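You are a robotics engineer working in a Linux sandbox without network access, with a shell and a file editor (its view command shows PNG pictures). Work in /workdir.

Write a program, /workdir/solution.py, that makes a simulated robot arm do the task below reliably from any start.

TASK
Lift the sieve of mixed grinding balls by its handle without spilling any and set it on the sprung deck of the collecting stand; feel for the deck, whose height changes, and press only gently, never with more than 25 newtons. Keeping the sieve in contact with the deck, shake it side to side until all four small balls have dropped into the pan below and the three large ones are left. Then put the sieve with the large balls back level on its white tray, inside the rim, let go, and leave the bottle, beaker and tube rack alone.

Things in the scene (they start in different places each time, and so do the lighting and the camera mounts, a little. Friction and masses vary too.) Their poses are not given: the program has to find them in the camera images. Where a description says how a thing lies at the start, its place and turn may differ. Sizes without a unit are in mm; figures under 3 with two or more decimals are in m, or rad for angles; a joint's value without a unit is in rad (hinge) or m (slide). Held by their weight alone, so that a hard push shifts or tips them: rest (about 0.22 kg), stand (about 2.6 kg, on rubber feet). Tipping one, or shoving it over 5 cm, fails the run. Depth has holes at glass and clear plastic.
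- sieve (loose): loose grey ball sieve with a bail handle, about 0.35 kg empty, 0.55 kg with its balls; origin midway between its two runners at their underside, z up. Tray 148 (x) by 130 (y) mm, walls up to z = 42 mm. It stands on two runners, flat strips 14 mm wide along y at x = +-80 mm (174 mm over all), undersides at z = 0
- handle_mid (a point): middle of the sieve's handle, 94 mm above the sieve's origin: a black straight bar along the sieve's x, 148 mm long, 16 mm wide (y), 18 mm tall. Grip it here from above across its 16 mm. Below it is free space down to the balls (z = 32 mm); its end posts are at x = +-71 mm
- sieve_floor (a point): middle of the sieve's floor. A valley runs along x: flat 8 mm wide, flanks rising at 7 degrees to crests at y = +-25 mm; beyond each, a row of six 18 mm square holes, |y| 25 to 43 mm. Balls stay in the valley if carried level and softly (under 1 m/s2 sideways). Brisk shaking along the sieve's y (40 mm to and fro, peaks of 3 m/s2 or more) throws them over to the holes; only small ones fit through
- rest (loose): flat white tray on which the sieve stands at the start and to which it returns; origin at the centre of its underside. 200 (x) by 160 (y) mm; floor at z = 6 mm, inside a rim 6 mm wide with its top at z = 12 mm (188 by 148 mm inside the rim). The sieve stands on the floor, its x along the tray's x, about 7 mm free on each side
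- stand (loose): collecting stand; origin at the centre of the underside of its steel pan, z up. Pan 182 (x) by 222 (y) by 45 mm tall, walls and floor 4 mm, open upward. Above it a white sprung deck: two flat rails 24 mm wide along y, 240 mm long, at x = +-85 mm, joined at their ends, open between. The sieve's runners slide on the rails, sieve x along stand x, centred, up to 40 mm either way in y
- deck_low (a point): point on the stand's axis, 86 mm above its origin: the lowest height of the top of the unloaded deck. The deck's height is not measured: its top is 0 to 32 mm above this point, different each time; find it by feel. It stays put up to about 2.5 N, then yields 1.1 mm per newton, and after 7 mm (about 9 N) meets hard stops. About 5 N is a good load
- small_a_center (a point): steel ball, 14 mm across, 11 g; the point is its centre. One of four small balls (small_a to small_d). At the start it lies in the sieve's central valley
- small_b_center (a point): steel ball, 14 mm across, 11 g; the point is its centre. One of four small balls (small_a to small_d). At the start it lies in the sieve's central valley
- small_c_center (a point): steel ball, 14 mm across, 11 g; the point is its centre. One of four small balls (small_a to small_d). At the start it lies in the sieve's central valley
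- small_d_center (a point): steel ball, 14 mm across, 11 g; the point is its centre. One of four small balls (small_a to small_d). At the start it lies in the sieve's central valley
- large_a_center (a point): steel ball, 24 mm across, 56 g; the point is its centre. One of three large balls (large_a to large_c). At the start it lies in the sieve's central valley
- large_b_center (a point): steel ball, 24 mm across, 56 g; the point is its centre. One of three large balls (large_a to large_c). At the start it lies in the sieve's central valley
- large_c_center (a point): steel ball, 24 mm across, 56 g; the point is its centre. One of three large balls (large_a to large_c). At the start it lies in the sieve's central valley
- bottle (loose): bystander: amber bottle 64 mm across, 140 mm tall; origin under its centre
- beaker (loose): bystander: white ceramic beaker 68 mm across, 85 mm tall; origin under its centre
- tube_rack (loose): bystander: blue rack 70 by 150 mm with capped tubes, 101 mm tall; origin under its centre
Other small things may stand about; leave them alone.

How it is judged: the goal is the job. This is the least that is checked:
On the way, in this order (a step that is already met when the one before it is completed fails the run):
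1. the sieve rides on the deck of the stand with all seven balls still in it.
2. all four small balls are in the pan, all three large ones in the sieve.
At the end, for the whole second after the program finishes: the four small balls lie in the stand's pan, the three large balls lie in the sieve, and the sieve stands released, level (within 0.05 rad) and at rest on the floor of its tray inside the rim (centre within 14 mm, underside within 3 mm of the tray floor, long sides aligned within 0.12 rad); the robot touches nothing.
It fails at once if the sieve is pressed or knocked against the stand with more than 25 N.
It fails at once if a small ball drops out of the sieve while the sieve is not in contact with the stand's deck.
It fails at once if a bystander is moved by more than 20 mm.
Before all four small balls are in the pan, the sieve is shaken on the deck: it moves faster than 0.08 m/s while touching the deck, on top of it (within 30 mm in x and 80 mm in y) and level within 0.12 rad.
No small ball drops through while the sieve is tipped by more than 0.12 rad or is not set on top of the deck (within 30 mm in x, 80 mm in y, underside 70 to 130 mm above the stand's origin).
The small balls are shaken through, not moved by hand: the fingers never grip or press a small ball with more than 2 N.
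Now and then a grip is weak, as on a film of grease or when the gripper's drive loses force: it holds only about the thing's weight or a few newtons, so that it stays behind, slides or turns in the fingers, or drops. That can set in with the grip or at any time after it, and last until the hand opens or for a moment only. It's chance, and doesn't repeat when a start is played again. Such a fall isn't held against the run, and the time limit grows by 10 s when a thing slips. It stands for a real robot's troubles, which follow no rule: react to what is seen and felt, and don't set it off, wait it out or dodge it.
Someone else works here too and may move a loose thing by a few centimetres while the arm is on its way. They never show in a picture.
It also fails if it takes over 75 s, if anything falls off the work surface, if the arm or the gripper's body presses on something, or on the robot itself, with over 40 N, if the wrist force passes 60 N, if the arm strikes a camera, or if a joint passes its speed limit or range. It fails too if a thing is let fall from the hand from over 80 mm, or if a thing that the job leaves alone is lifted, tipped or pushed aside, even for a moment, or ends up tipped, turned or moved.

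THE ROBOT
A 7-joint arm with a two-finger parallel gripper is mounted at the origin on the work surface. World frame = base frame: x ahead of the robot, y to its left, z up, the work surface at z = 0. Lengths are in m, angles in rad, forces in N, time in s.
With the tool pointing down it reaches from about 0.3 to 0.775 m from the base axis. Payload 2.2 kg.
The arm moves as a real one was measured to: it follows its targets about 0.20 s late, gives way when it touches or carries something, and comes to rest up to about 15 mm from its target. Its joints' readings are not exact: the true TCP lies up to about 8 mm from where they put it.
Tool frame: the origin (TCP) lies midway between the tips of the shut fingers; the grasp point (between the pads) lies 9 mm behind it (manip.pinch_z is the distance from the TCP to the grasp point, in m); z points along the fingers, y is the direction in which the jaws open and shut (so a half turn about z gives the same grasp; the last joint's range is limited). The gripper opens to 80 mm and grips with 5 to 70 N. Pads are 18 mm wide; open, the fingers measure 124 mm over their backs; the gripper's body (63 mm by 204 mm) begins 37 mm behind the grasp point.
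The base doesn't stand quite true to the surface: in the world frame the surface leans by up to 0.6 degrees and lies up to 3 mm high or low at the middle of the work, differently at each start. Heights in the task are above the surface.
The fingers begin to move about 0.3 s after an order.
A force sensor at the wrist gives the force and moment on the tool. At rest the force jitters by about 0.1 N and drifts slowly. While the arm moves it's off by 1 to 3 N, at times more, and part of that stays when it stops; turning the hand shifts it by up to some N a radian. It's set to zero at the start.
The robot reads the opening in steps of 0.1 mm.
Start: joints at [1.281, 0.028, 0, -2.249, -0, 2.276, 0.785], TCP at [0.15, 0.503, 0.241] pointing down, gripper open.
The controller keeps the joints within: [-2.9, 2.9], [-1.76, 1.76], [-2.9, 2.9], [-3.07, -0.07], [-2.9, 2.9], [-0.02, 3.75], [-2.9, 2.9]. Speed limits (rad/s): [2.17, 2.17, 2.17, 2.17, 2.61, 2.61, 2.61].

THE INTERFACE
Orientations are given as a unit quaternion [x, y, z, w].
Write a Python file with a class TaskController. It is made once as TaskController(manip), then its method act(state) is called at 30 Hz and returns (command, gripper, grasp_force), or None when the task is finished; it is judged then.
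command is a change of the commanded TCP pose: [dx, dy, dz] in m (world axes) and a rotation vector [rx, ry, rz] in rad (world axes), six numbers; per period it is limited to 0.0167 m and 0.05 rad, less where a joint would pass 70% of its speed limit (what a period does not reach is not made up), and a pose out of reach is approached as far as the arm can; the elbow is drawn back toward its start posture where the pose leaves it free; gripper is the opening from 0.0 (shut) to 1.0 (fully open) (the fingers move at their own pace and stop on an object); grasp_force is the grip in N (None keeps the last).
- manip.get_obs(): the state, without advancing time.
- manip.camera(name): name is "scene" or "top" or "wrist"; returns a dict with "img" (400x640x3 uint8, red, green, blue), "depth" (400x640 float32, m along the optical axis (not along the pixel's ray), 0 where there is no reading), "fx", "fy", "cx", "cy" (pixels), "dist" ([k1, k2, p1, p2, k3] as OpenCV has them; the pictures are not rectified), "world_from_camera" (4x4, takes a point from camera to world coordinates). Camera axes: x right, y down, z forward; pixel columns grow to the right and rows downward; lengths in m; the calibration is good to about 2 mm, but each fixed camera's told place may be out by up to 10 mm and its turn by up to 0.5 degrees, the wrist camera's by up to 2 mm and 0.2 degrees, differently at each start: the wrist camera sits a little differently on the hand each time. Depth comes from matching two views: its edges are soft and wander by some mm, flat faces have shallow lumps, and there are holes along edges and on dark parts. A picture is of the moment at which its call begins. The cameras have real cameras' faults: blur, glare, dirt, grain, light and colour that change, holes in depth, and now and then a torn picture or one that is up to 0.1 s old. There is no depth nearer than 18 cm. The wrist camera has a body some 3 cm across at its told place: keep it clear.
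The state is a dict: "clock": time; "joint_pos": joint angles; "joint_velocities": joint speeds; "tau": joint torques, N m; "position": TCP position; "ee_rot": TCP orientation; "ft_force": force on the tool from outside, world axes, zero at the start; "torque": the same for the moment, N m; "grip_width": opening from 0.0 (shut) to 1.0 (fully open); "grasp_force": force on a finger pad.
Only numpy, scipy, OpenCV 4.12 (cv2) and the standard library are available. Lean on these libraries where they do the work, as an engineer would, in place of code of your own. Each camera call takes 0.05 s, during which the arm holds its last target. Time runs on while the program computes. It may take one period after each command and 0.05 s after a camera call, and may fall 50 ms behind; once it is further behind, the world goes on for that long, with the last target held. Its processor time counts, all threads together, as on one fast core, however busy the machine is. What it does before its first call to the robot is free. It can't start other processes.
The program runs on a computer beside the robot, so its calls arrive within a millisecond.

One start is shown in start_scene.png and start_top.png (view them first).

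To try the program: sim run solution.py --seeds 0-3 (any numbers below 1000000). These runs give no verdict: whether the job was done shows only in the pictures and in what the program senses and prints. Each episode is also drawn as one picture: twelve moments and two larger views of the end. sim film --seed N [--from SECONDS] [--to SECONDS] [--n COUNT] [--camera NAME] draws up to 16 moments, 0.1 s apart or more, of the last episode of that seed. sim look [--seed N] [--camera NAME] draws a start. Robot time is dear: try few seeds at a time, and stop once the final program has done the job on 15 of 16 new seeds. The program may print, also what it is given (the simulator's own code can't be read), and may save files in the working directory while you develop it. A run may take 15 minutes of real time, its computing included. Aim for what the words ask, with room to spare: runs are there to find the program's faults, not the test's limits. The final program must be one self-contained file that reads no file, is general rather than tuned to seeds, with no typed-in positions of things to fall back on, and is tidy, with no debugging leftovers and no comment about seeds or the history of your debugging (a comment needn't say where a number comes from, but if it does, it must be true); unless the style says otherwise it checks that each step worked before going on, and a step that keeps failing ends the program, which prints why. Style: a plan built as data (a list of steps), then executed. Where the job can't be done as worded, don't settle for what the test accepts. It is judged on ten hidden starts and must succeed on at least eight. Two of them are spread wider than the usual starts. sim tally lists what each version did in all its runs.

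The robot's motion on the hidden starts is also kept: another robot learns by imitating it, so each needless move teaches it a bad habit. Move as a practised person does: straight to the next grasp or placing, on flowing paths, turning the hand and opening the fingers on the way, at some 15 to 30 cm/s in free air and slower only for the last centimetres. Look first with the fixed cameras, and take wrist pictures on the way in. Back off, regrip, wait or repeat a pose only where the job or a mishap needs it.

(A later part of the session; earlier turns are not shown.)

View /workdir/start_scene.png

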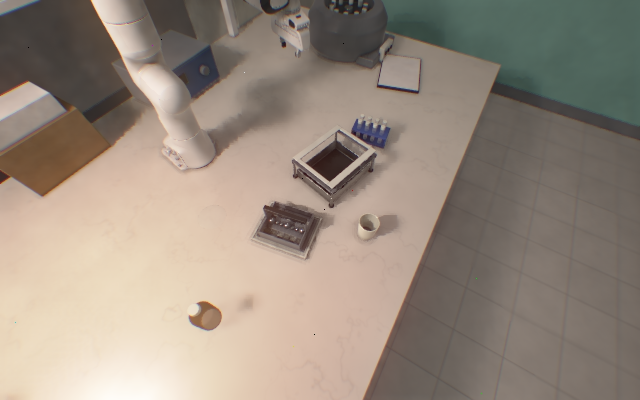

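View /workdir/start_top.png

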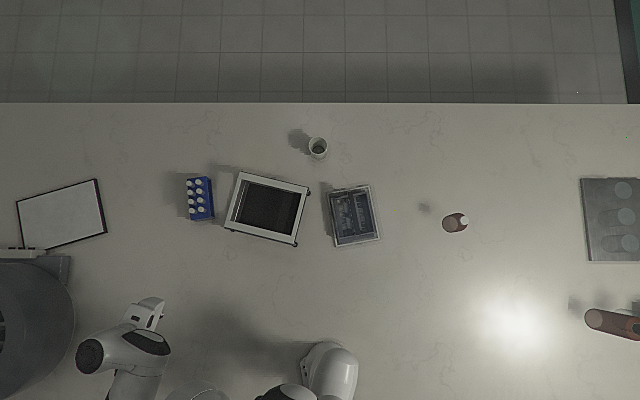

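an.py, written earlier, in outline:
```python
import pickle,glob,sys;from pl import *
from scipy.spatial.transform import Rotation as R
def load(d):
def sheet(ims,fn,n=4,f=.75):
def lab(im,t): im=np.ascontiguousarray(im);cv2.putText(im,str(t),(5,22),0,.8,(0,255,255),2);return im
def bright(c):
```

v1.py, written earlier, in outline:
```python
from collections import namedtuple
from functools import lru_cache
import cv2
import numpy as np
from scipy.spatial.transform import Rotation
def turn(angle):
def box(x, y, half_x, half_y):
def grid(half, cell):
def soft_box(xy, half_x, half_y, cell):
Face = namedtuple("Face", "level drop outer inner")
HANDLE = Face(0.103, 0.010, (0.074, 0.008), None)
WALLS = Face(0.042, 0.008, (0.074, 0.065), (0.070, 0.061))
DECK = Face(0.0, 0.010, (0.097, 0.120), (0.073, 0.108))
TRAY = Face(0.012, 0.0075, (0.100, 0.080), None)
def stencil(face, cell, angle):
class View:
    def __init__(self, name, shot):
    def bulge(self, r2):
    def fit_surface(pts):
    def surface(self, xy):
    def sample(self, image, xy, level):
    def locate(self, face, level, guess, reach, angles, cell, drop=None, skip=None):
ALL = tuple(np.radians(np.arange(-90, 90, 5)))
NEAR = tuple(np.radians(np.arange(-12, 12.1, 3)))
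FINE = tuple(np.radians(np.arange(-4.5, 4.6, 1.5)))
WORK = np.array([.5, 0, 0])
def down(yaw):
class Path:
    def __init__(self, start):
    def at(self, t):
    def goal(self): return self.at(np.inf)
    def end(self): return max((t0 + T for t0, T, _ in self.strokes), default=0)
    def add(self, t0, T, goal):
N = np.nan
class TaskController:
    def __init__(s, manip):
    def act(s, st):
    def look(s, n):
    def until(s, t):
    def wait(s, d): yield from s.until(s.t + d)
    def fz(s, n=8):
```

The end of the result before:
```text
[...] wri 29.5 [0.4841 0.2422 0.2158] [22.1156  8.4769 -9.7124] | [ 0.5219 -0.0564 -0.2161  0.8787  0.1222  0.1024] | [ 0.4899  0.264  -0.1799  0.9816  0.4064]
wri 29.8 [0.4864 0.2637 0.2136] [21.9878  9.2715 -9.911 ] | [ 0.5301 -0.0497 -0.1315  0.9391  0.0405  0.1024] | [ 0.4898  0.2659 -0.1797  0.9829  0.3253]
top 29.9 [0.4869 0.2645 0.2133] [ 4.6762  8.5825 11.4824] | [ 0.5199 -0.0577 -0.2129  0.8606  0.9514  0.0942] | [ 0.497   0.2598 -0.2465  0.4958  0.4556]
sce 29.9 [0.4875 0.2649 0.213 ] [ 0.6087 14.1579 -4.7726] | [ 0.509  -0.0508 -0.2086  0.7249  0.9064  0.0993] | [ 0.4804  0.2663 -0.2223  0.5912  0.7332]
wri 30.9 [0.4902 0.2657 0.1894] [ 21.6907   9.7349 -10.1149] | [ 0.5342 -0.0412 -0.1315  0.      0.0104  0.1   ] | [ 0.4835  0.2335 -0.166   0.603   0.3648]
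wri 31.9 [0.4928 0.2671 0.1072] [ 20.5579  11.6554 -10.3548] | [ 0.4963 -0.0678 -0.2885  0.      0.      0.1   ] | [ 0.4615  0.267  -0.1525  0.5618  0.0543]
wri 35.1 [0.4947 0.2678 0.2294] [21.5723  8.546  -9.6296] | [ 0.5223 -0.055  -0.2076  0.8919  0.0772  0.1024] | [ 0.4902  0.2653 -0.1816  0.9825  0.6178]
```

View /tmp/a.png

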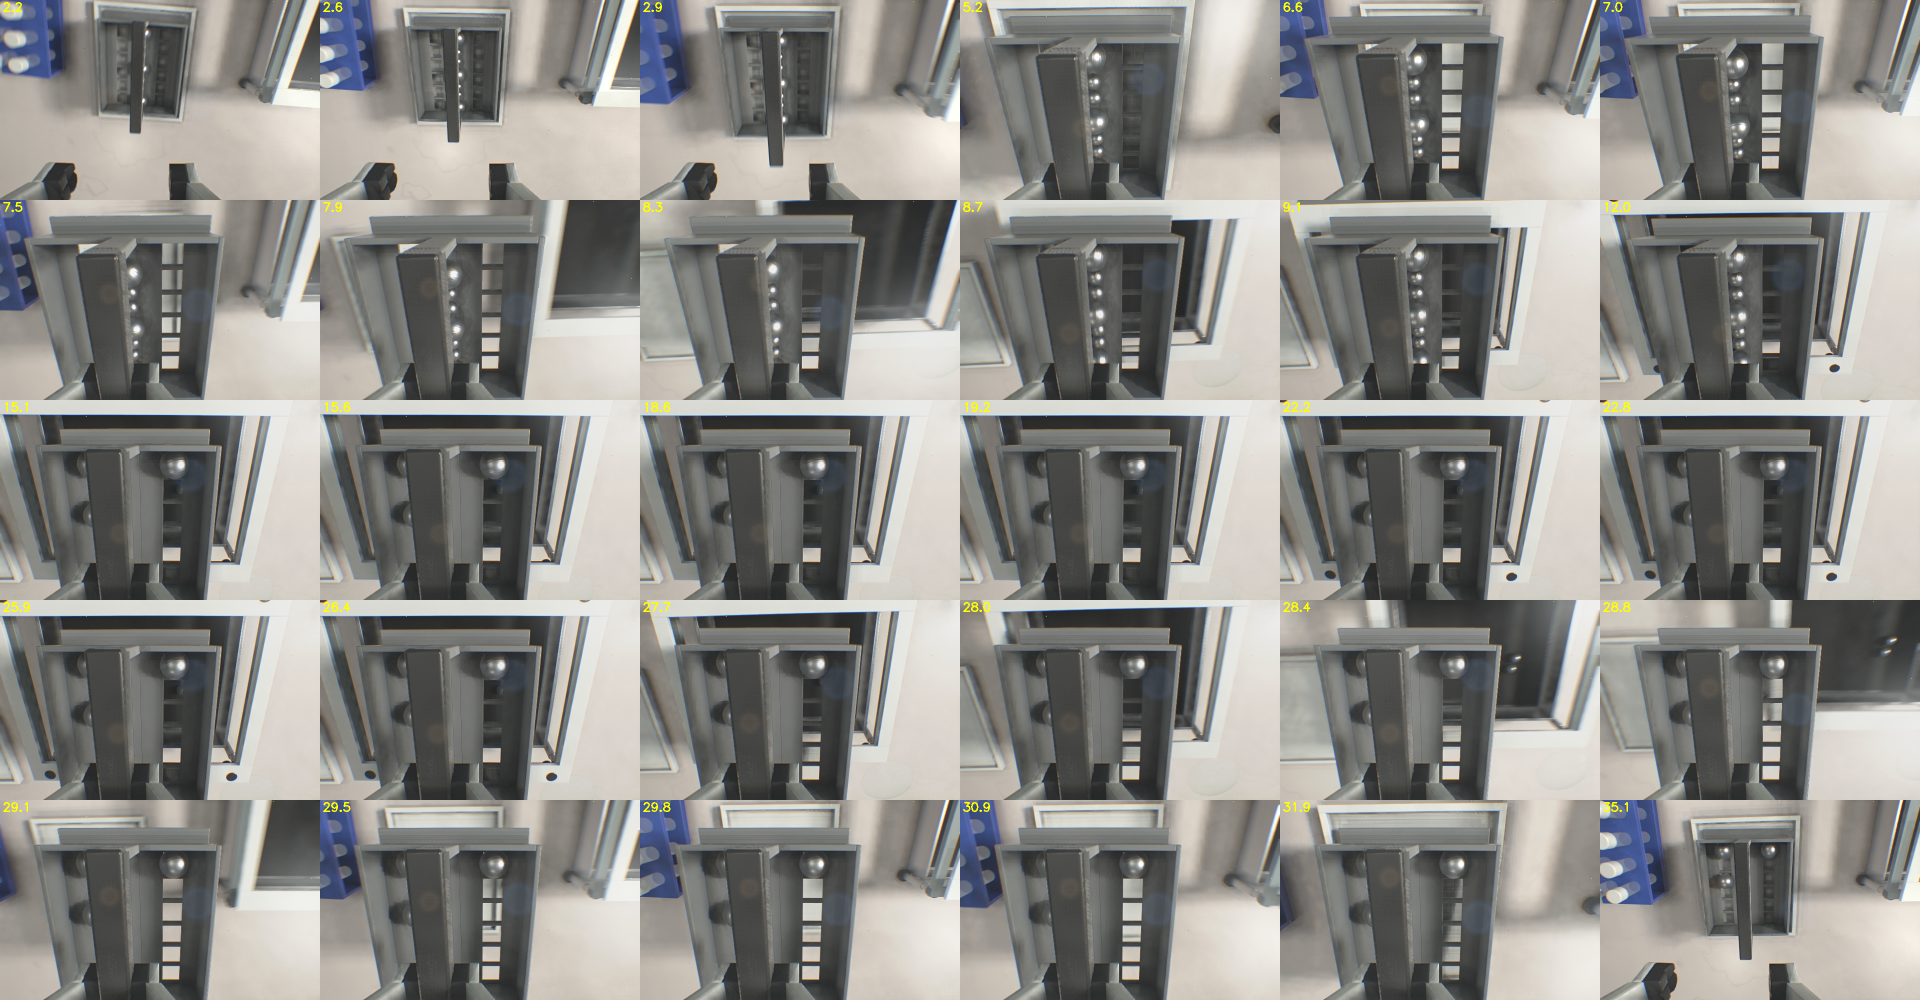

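```bash
cd /workdir; cat > ih.py <<'E'
from an import *;from v1 import *
def pose_of(o):
    T=np.eye(4);T[:3,:3]=R.from_quat(o['ee_rot']).as_matrix();T[:3,3]=o['position'];return T
def proj(v,P):
    p=(P-v.eye)@v.R;q=p[...,:2]/p[...,2:];return q*v.bulge((q*q).sum(-1,keepdims=True))*v.focal+v.centre
def s2w(o,d,P):
    Q=(P-[0,0,.094])@R.from_euler('y',d[3]).as_matrix().T+d[:3]
    Q=Q*[1,-1,-1]+[0,0,-.0088];T=pose_of(o);return Q@T[:3,:3].T+T[:3,3]
E_=np.array([[[15,8,103],[74,8,103]],[[15,-8,103],[74,-8,103]],[[74,-8,103],[74,8,103]],[[74,-65,42],[74,65,42]],[[71,-62,42],[71,62,42]],[[-74,65,42],[74,65,42]],[[-74,-65,42],[74,-65,42]],[[87,-65,4],[87,65,4]],[[87,65,4],[73,65,4]],[[87,-65,4],[73,-65,4]],[[-66,-25,8],[66,-25,8]],[[-66,-43,8],[66,-43,8]]])*1e-3
if __name__=='__main__':
  ims=[]
  for d,dd in(('174771',[-.004,0,.0017,0]),('174594',[-.0015,0,.0017,-.01])):
    log,pics=load(d);n,o,c=pics[7];v=View(n,c);print(np.linalg.inv(pose_of(o))@c['world_from_camera'])
    im=cv2.resize(bright(c),None,fx=1.6,fy=1.6,interpolation=cv2.INTER_CUBIC)
    for e in E_:
        for p in proj(v,s2w(o,np.array(dd),np.linspace(*e,12))): cv2.circle(im,tuple(np.round((p+.5)*1.6-.5).astype(int)),1,(0,0,255),-1)
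    ims.append(im)
  cv2.imwrite('/tmp/a.png',np.hstack(ims))
E
python3 ih.py
```

View /tmp/a.png

```text
[[ 2.04186609e-04 -9.27690959e-01 -3.73348957e-01  8.12770032e-02]
 [ 9.99999779e-01  4.25793183e-04 -5.11098046e-04  2.29633089e-02]
 [ 6.33110477e-04 -3.73348770e-01  9.27690840e-01 -8.99796647e-02]
 [ 0.00000000e+00  0.00000000e+00  0.00000000e+00  1.00000000e+00]]
[[ 2.06285711e-04 -9.27690771e-01 -3.73349422e-01  8.12757321e-02]
 [ 9.99999779e-01  4.27309510e-04 -5.09242582e-04  2.29576734e-02]
 [ 6.31955402e-04 -3.73349234e-01  9.27690654e-01 -8.99785306e-02]
 [ 0.00000000e+00  0.00000000e+00  0.00000000e+00  1.00000000e+00]]
```

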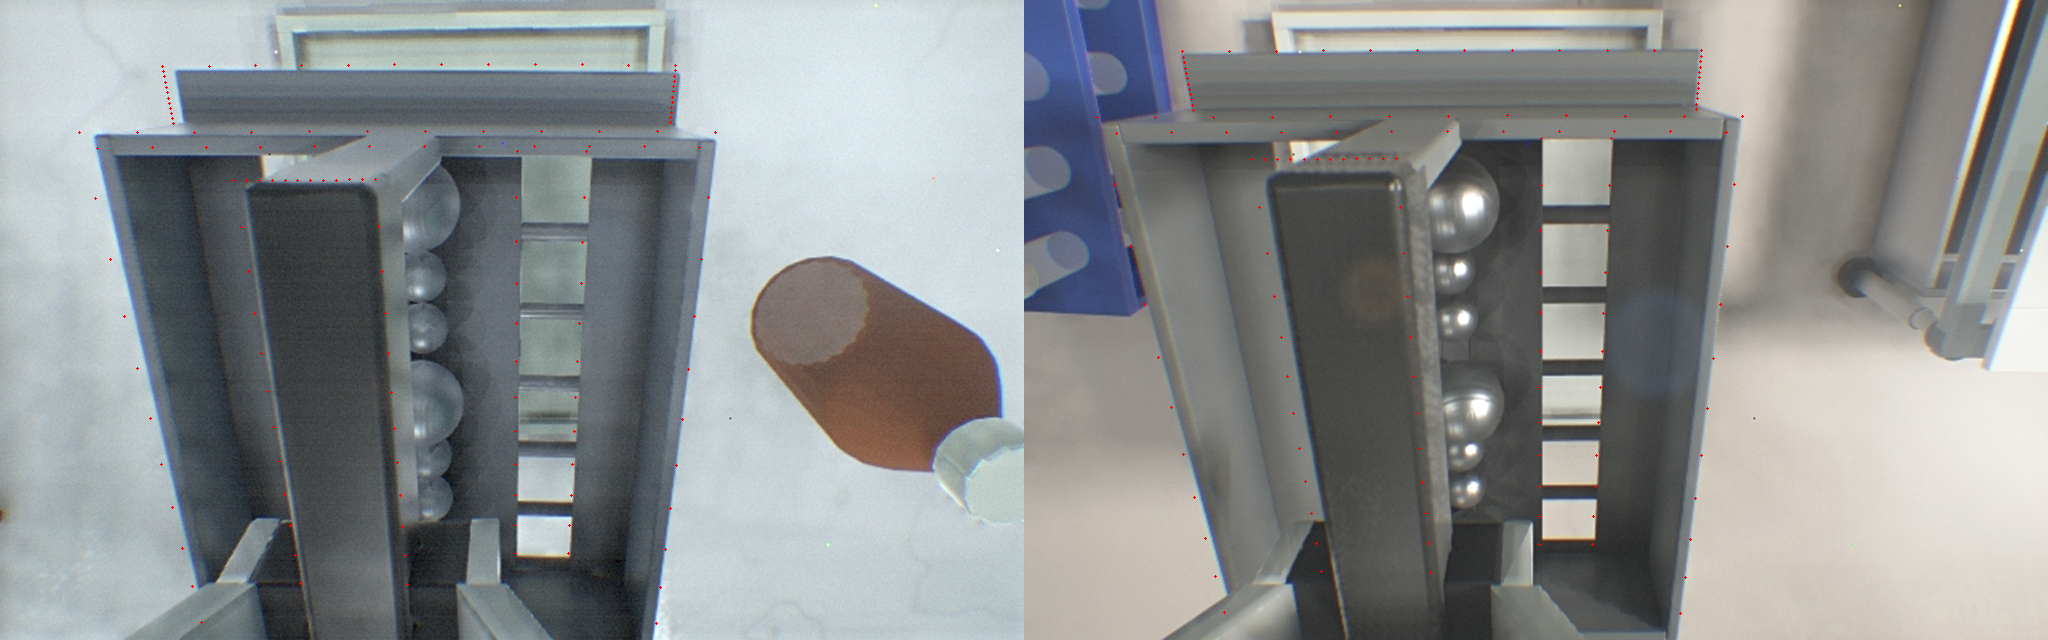

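```bash
cd /workdir; cat > ih2.py <<'E'
from ih import *
import itertools,time
EDGES = 1e-3*np.array(
    [[(x0, y, 102.5), (x1, y, 102.5)] for y in (-8, 8) for x0, x1 in ((15, 45), (45, 70))]
    + [[(74, -6, 102.5), (74, 6, 102.5)]]
    + [[(87, y0, 3), (87, y1, 3)] for y0, y1 in ((-60, 0), (0, 60))]
    + [[(77, y, 3), (86, y, 3)] for y in (-65, 65)]
    + [[(x0, y, 42), (x1, y, 42)] for y in (-65, 65) for x0, x1 in ((-30, 25), (25, 70))]
    + [[(x, y0, 42), (x, y1, 42)] for x in (70, 74) for y0, y1 in ((-58, -14), (38, 60))]
    + [[(x0, y, 10), (x1, y, 10)] for y in (-25, -43) for x0, x1 in ((-50, 10), (10, 62))])
def lattice(steps,counts):
    return np.array(list(itertools.product(*[np.arange(-n,n+1)*s for s,n in zip(steps,counts)])))
ST=[(lattice((.002,.0015,.002,.015),(6,2,6,11)),3.),(lattice((.001,.0006,.001,.008),(3,2,3,4)),1.5),(lattice((.0003,.0003,.0003,.003),(3,2,3,4)),1.)]
from scipy.ndimage import gaussian_filter1d, maximum_filter1d
def fit(v,o,d):
    gray=np.log(cv2.cvtColor(v.img,cv2.COLOR_RGB2GRAY).astype(np.float32)+8)
    offs=np.arange(-70,71)
    for cand,blur in ST:
        ends=proj(v,s2w(o,d,EDGES));tan=ends[:,1]-ends[:,0];nrm=tan[:,::-1]*[1,-1]/np.linalg.norm(tan,axis=1,keepdims=True)
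        mid=EDGES.mean(1);m0=proj(v,s2w(o,d,mid))
        J=np.stack([((proj(v,s2w(o,d+e*1e-4,mid))-m0)*nrm).sum(1)/1e-4 for e in np.eye(4)])
        px=(proj(v,s2w(o,d,np.linspace(EDGES[:,0],EDGES[:,1],24,axis=1)))[:,:,None]+nrm[:,None,None]*offs[:,None]).astype(np.float32)
        pr=cv2.remap(gray,px.reshape(-1,len(offs),2),None,cv2.INTER_LINEAR,borderMode=cv2.BORDER_REPLICATE).reshape(len(EDGES),24,-1).mean(1)
        g=np.abs(gaussian_filter1d(pr,1.,axis=1,order=1));g=g/(g+.04)
        g=gaussian_filter1d(maximum_filter1d(g,int(blur)//2*2+1,axis=1),blur*.6,axis=1)
        idx=np.clip(np.rint(cand@J).astype(int)+70,0,140)
        sc=g[np.arange(len(EDGES)),idx].mean(1);d=d+cand[sc.argmax()]
    return d,sc.max()
if __name__=='__main__':
  np.set_printoptions(precision=1,suppress=True,linewidth=200)
  ims=[]
  for dn in sys.argv[1:]:
    log,pics=load(dn)
    for i,(n,o,c) in enumerate(pics):
        if n!='wrist' or o['grasp_force']<20: continue
        v=View(n,c);t=time.time();d,sc=fit(v,o,np.zeros(4));print(round(o['clock'],1),d*1e3,round(sc,2),round(time.time()-t,3))
        if i in(7,20):
            im=cv2.resize(bright(c),None,fx=1.5,fy=1.5,interpolation=cv2.INTER_CUBIC)
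            for e in EDGES:
                for p in proj(v,s2w(o,d,np.linspace(*e,7))): cv2.circle(im,tuple(np.round((p+.5)*1.5-.5).astype(int)),1,(0,0,255),-1)
            ims.append(im)
  sheet(ims,'/tmp/a.png',2,1)
E
python3 ih2.py 174771 174594
```

View /tmp/a.png

```text
7.0 [-5.4  1.2 -3.7 -1. ] 0.51 0.025
8.5 [-5.  -1.2 -0.4  2. ] 0.57 0.017
8.9 [-4.7 -0.6  0.3  8. ] 0.57 0.017
9.3 [-5.  -0.3 -0.4  1. ] 0.56 0.02
9.7 [-4.7 -0.6  1.3  5. ] 0.61 0.017
10.2 [-4.7 -0.6  1.   5. ] 0.62 0.017
10.6 [-4.4 -0.9  1.6  8. ] 0.59 0.017
11.0 [-4.7 -0.9  1.   5. ] 0.6 0.016
14.2 [-4.7 -0.9  1.6 20. ] 0.67 0.016
17.3 [ -5.    0.    0.4 114. ] 0.61 0.017
17.8 [ -5.    0.    0.4 114. ] 0.61 0.018
20.9 [ -5.4   1.8  -3.1 117. ] 0.59 0.019
21.4 [ -5.    0.    0.4 114. ] 0.61 0.018
24.5 [ -5.    0.    0.4 114. ] 0.61 0.019
25.0 [ -5.    0.    0.4 114. ] 0.61 0.024
28.1 [ -5.    0.    0.4 114. ] 0.61 0.021
28.6 [ -4.7   0.    0.9 120. ] 0.61 0.017
29.9 [ 6.6  0.3 -1.3 52. ] 0.52 0.015
30.2 [-6.   0.6 -0.6 93. ] 0.6 0.016
30.6 [ -5.3   0.6  -0.1 103. ] 0.59 0.019
30.9 [ -4.7   0.6   1.  111. ] 0.65 0.02
31.3 [ -5.    0.6   0.6 111. ] 0.67 0.02
31.7 [ -5.    0.6  -0.1 111. ] 0.69 0.02
32.0 [ -5.    0.6  -0.1 111. ] 0.71 0.02
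32.4 [ -5.    0.6  -0.1 111. ] 0.71 0.019
33.5 [ -5.    0.6  -0.1 111. ] 0.7 0.019
34.4 [ -5.    0.6  -0.1 111. ] 0.58 0.019
5.2 [ -3.   -1.2   1.6 -29. ] 0.52 0.024
6.6 [ -3.   -0.6  -0.4 -26. ] 0.63 0.017
7.0 [ -3.   -0.6  -0.4 -26. ] 0.63 0.015
7.5 [ -3.   -0.6  -0.3 -29. ] 0.62 0.018
7.9 [ -3.   -0.6  -1.  -29. ] 0.55 0.015
8.3 [ -3.   -0.6  -0.3 -29. ] 0.58 0.016
8.7 [ -3.   -0.6  -0.3 -23. ] 0.59 0.015
9.1 [ -3.   -0.6  -0.3 -20. ] 0.57 0.019
12.0 [ -3.   -0.9   0.6 -16. ] 0.62 0.016
15.1 [-3.1 -1.8  0.9 77. ] 0.66 0.016
15.6 [-3.  -1.5  0.4 76. ] 0.66 0.017
18.6 [-2.7 -1.5  1.  85. ] 0.65 0.017
19.2 [-2.7 -1.5  1.  85. ] 0.65 0.016
22.2 [-2.7 -1.5  1.  85. ] 0.64 0.015
22.8 [-3.  -2.1  1.4 85. ] 0.63 0.018
25.9 [-3.  -2.1  0.6 88. ] 0.63 0.016
26.4 [-3.  -2.1  0.6 88. ] 0.63 0.016
27.7 [-3.  -1.5  0.7 71. ] 0.64 0.016
28.0 [-3.  -1.2  0.1 70. ] 0.65 0.015
28.4 [-3.  -1.2 -0.3 70. ] 0.63 0.015
28.8 [-3.  -1.2  0.  70. ] 0.66 0.015
29.1 [-3.  -1.2  0.3 69. ] 0.68 0.015
29.5 [-3.  -1.2 -0.3 70. ] 0.68 0.017
29.8 [-3.  -0.9 -0.6 73. ] 0.7 0.016
30.9 [-3.  -0.9 -0.6 73. ] 0.69 0.014
31.9 [-3.  -0.9 -0.9 70. ] 0.62 0.015
```

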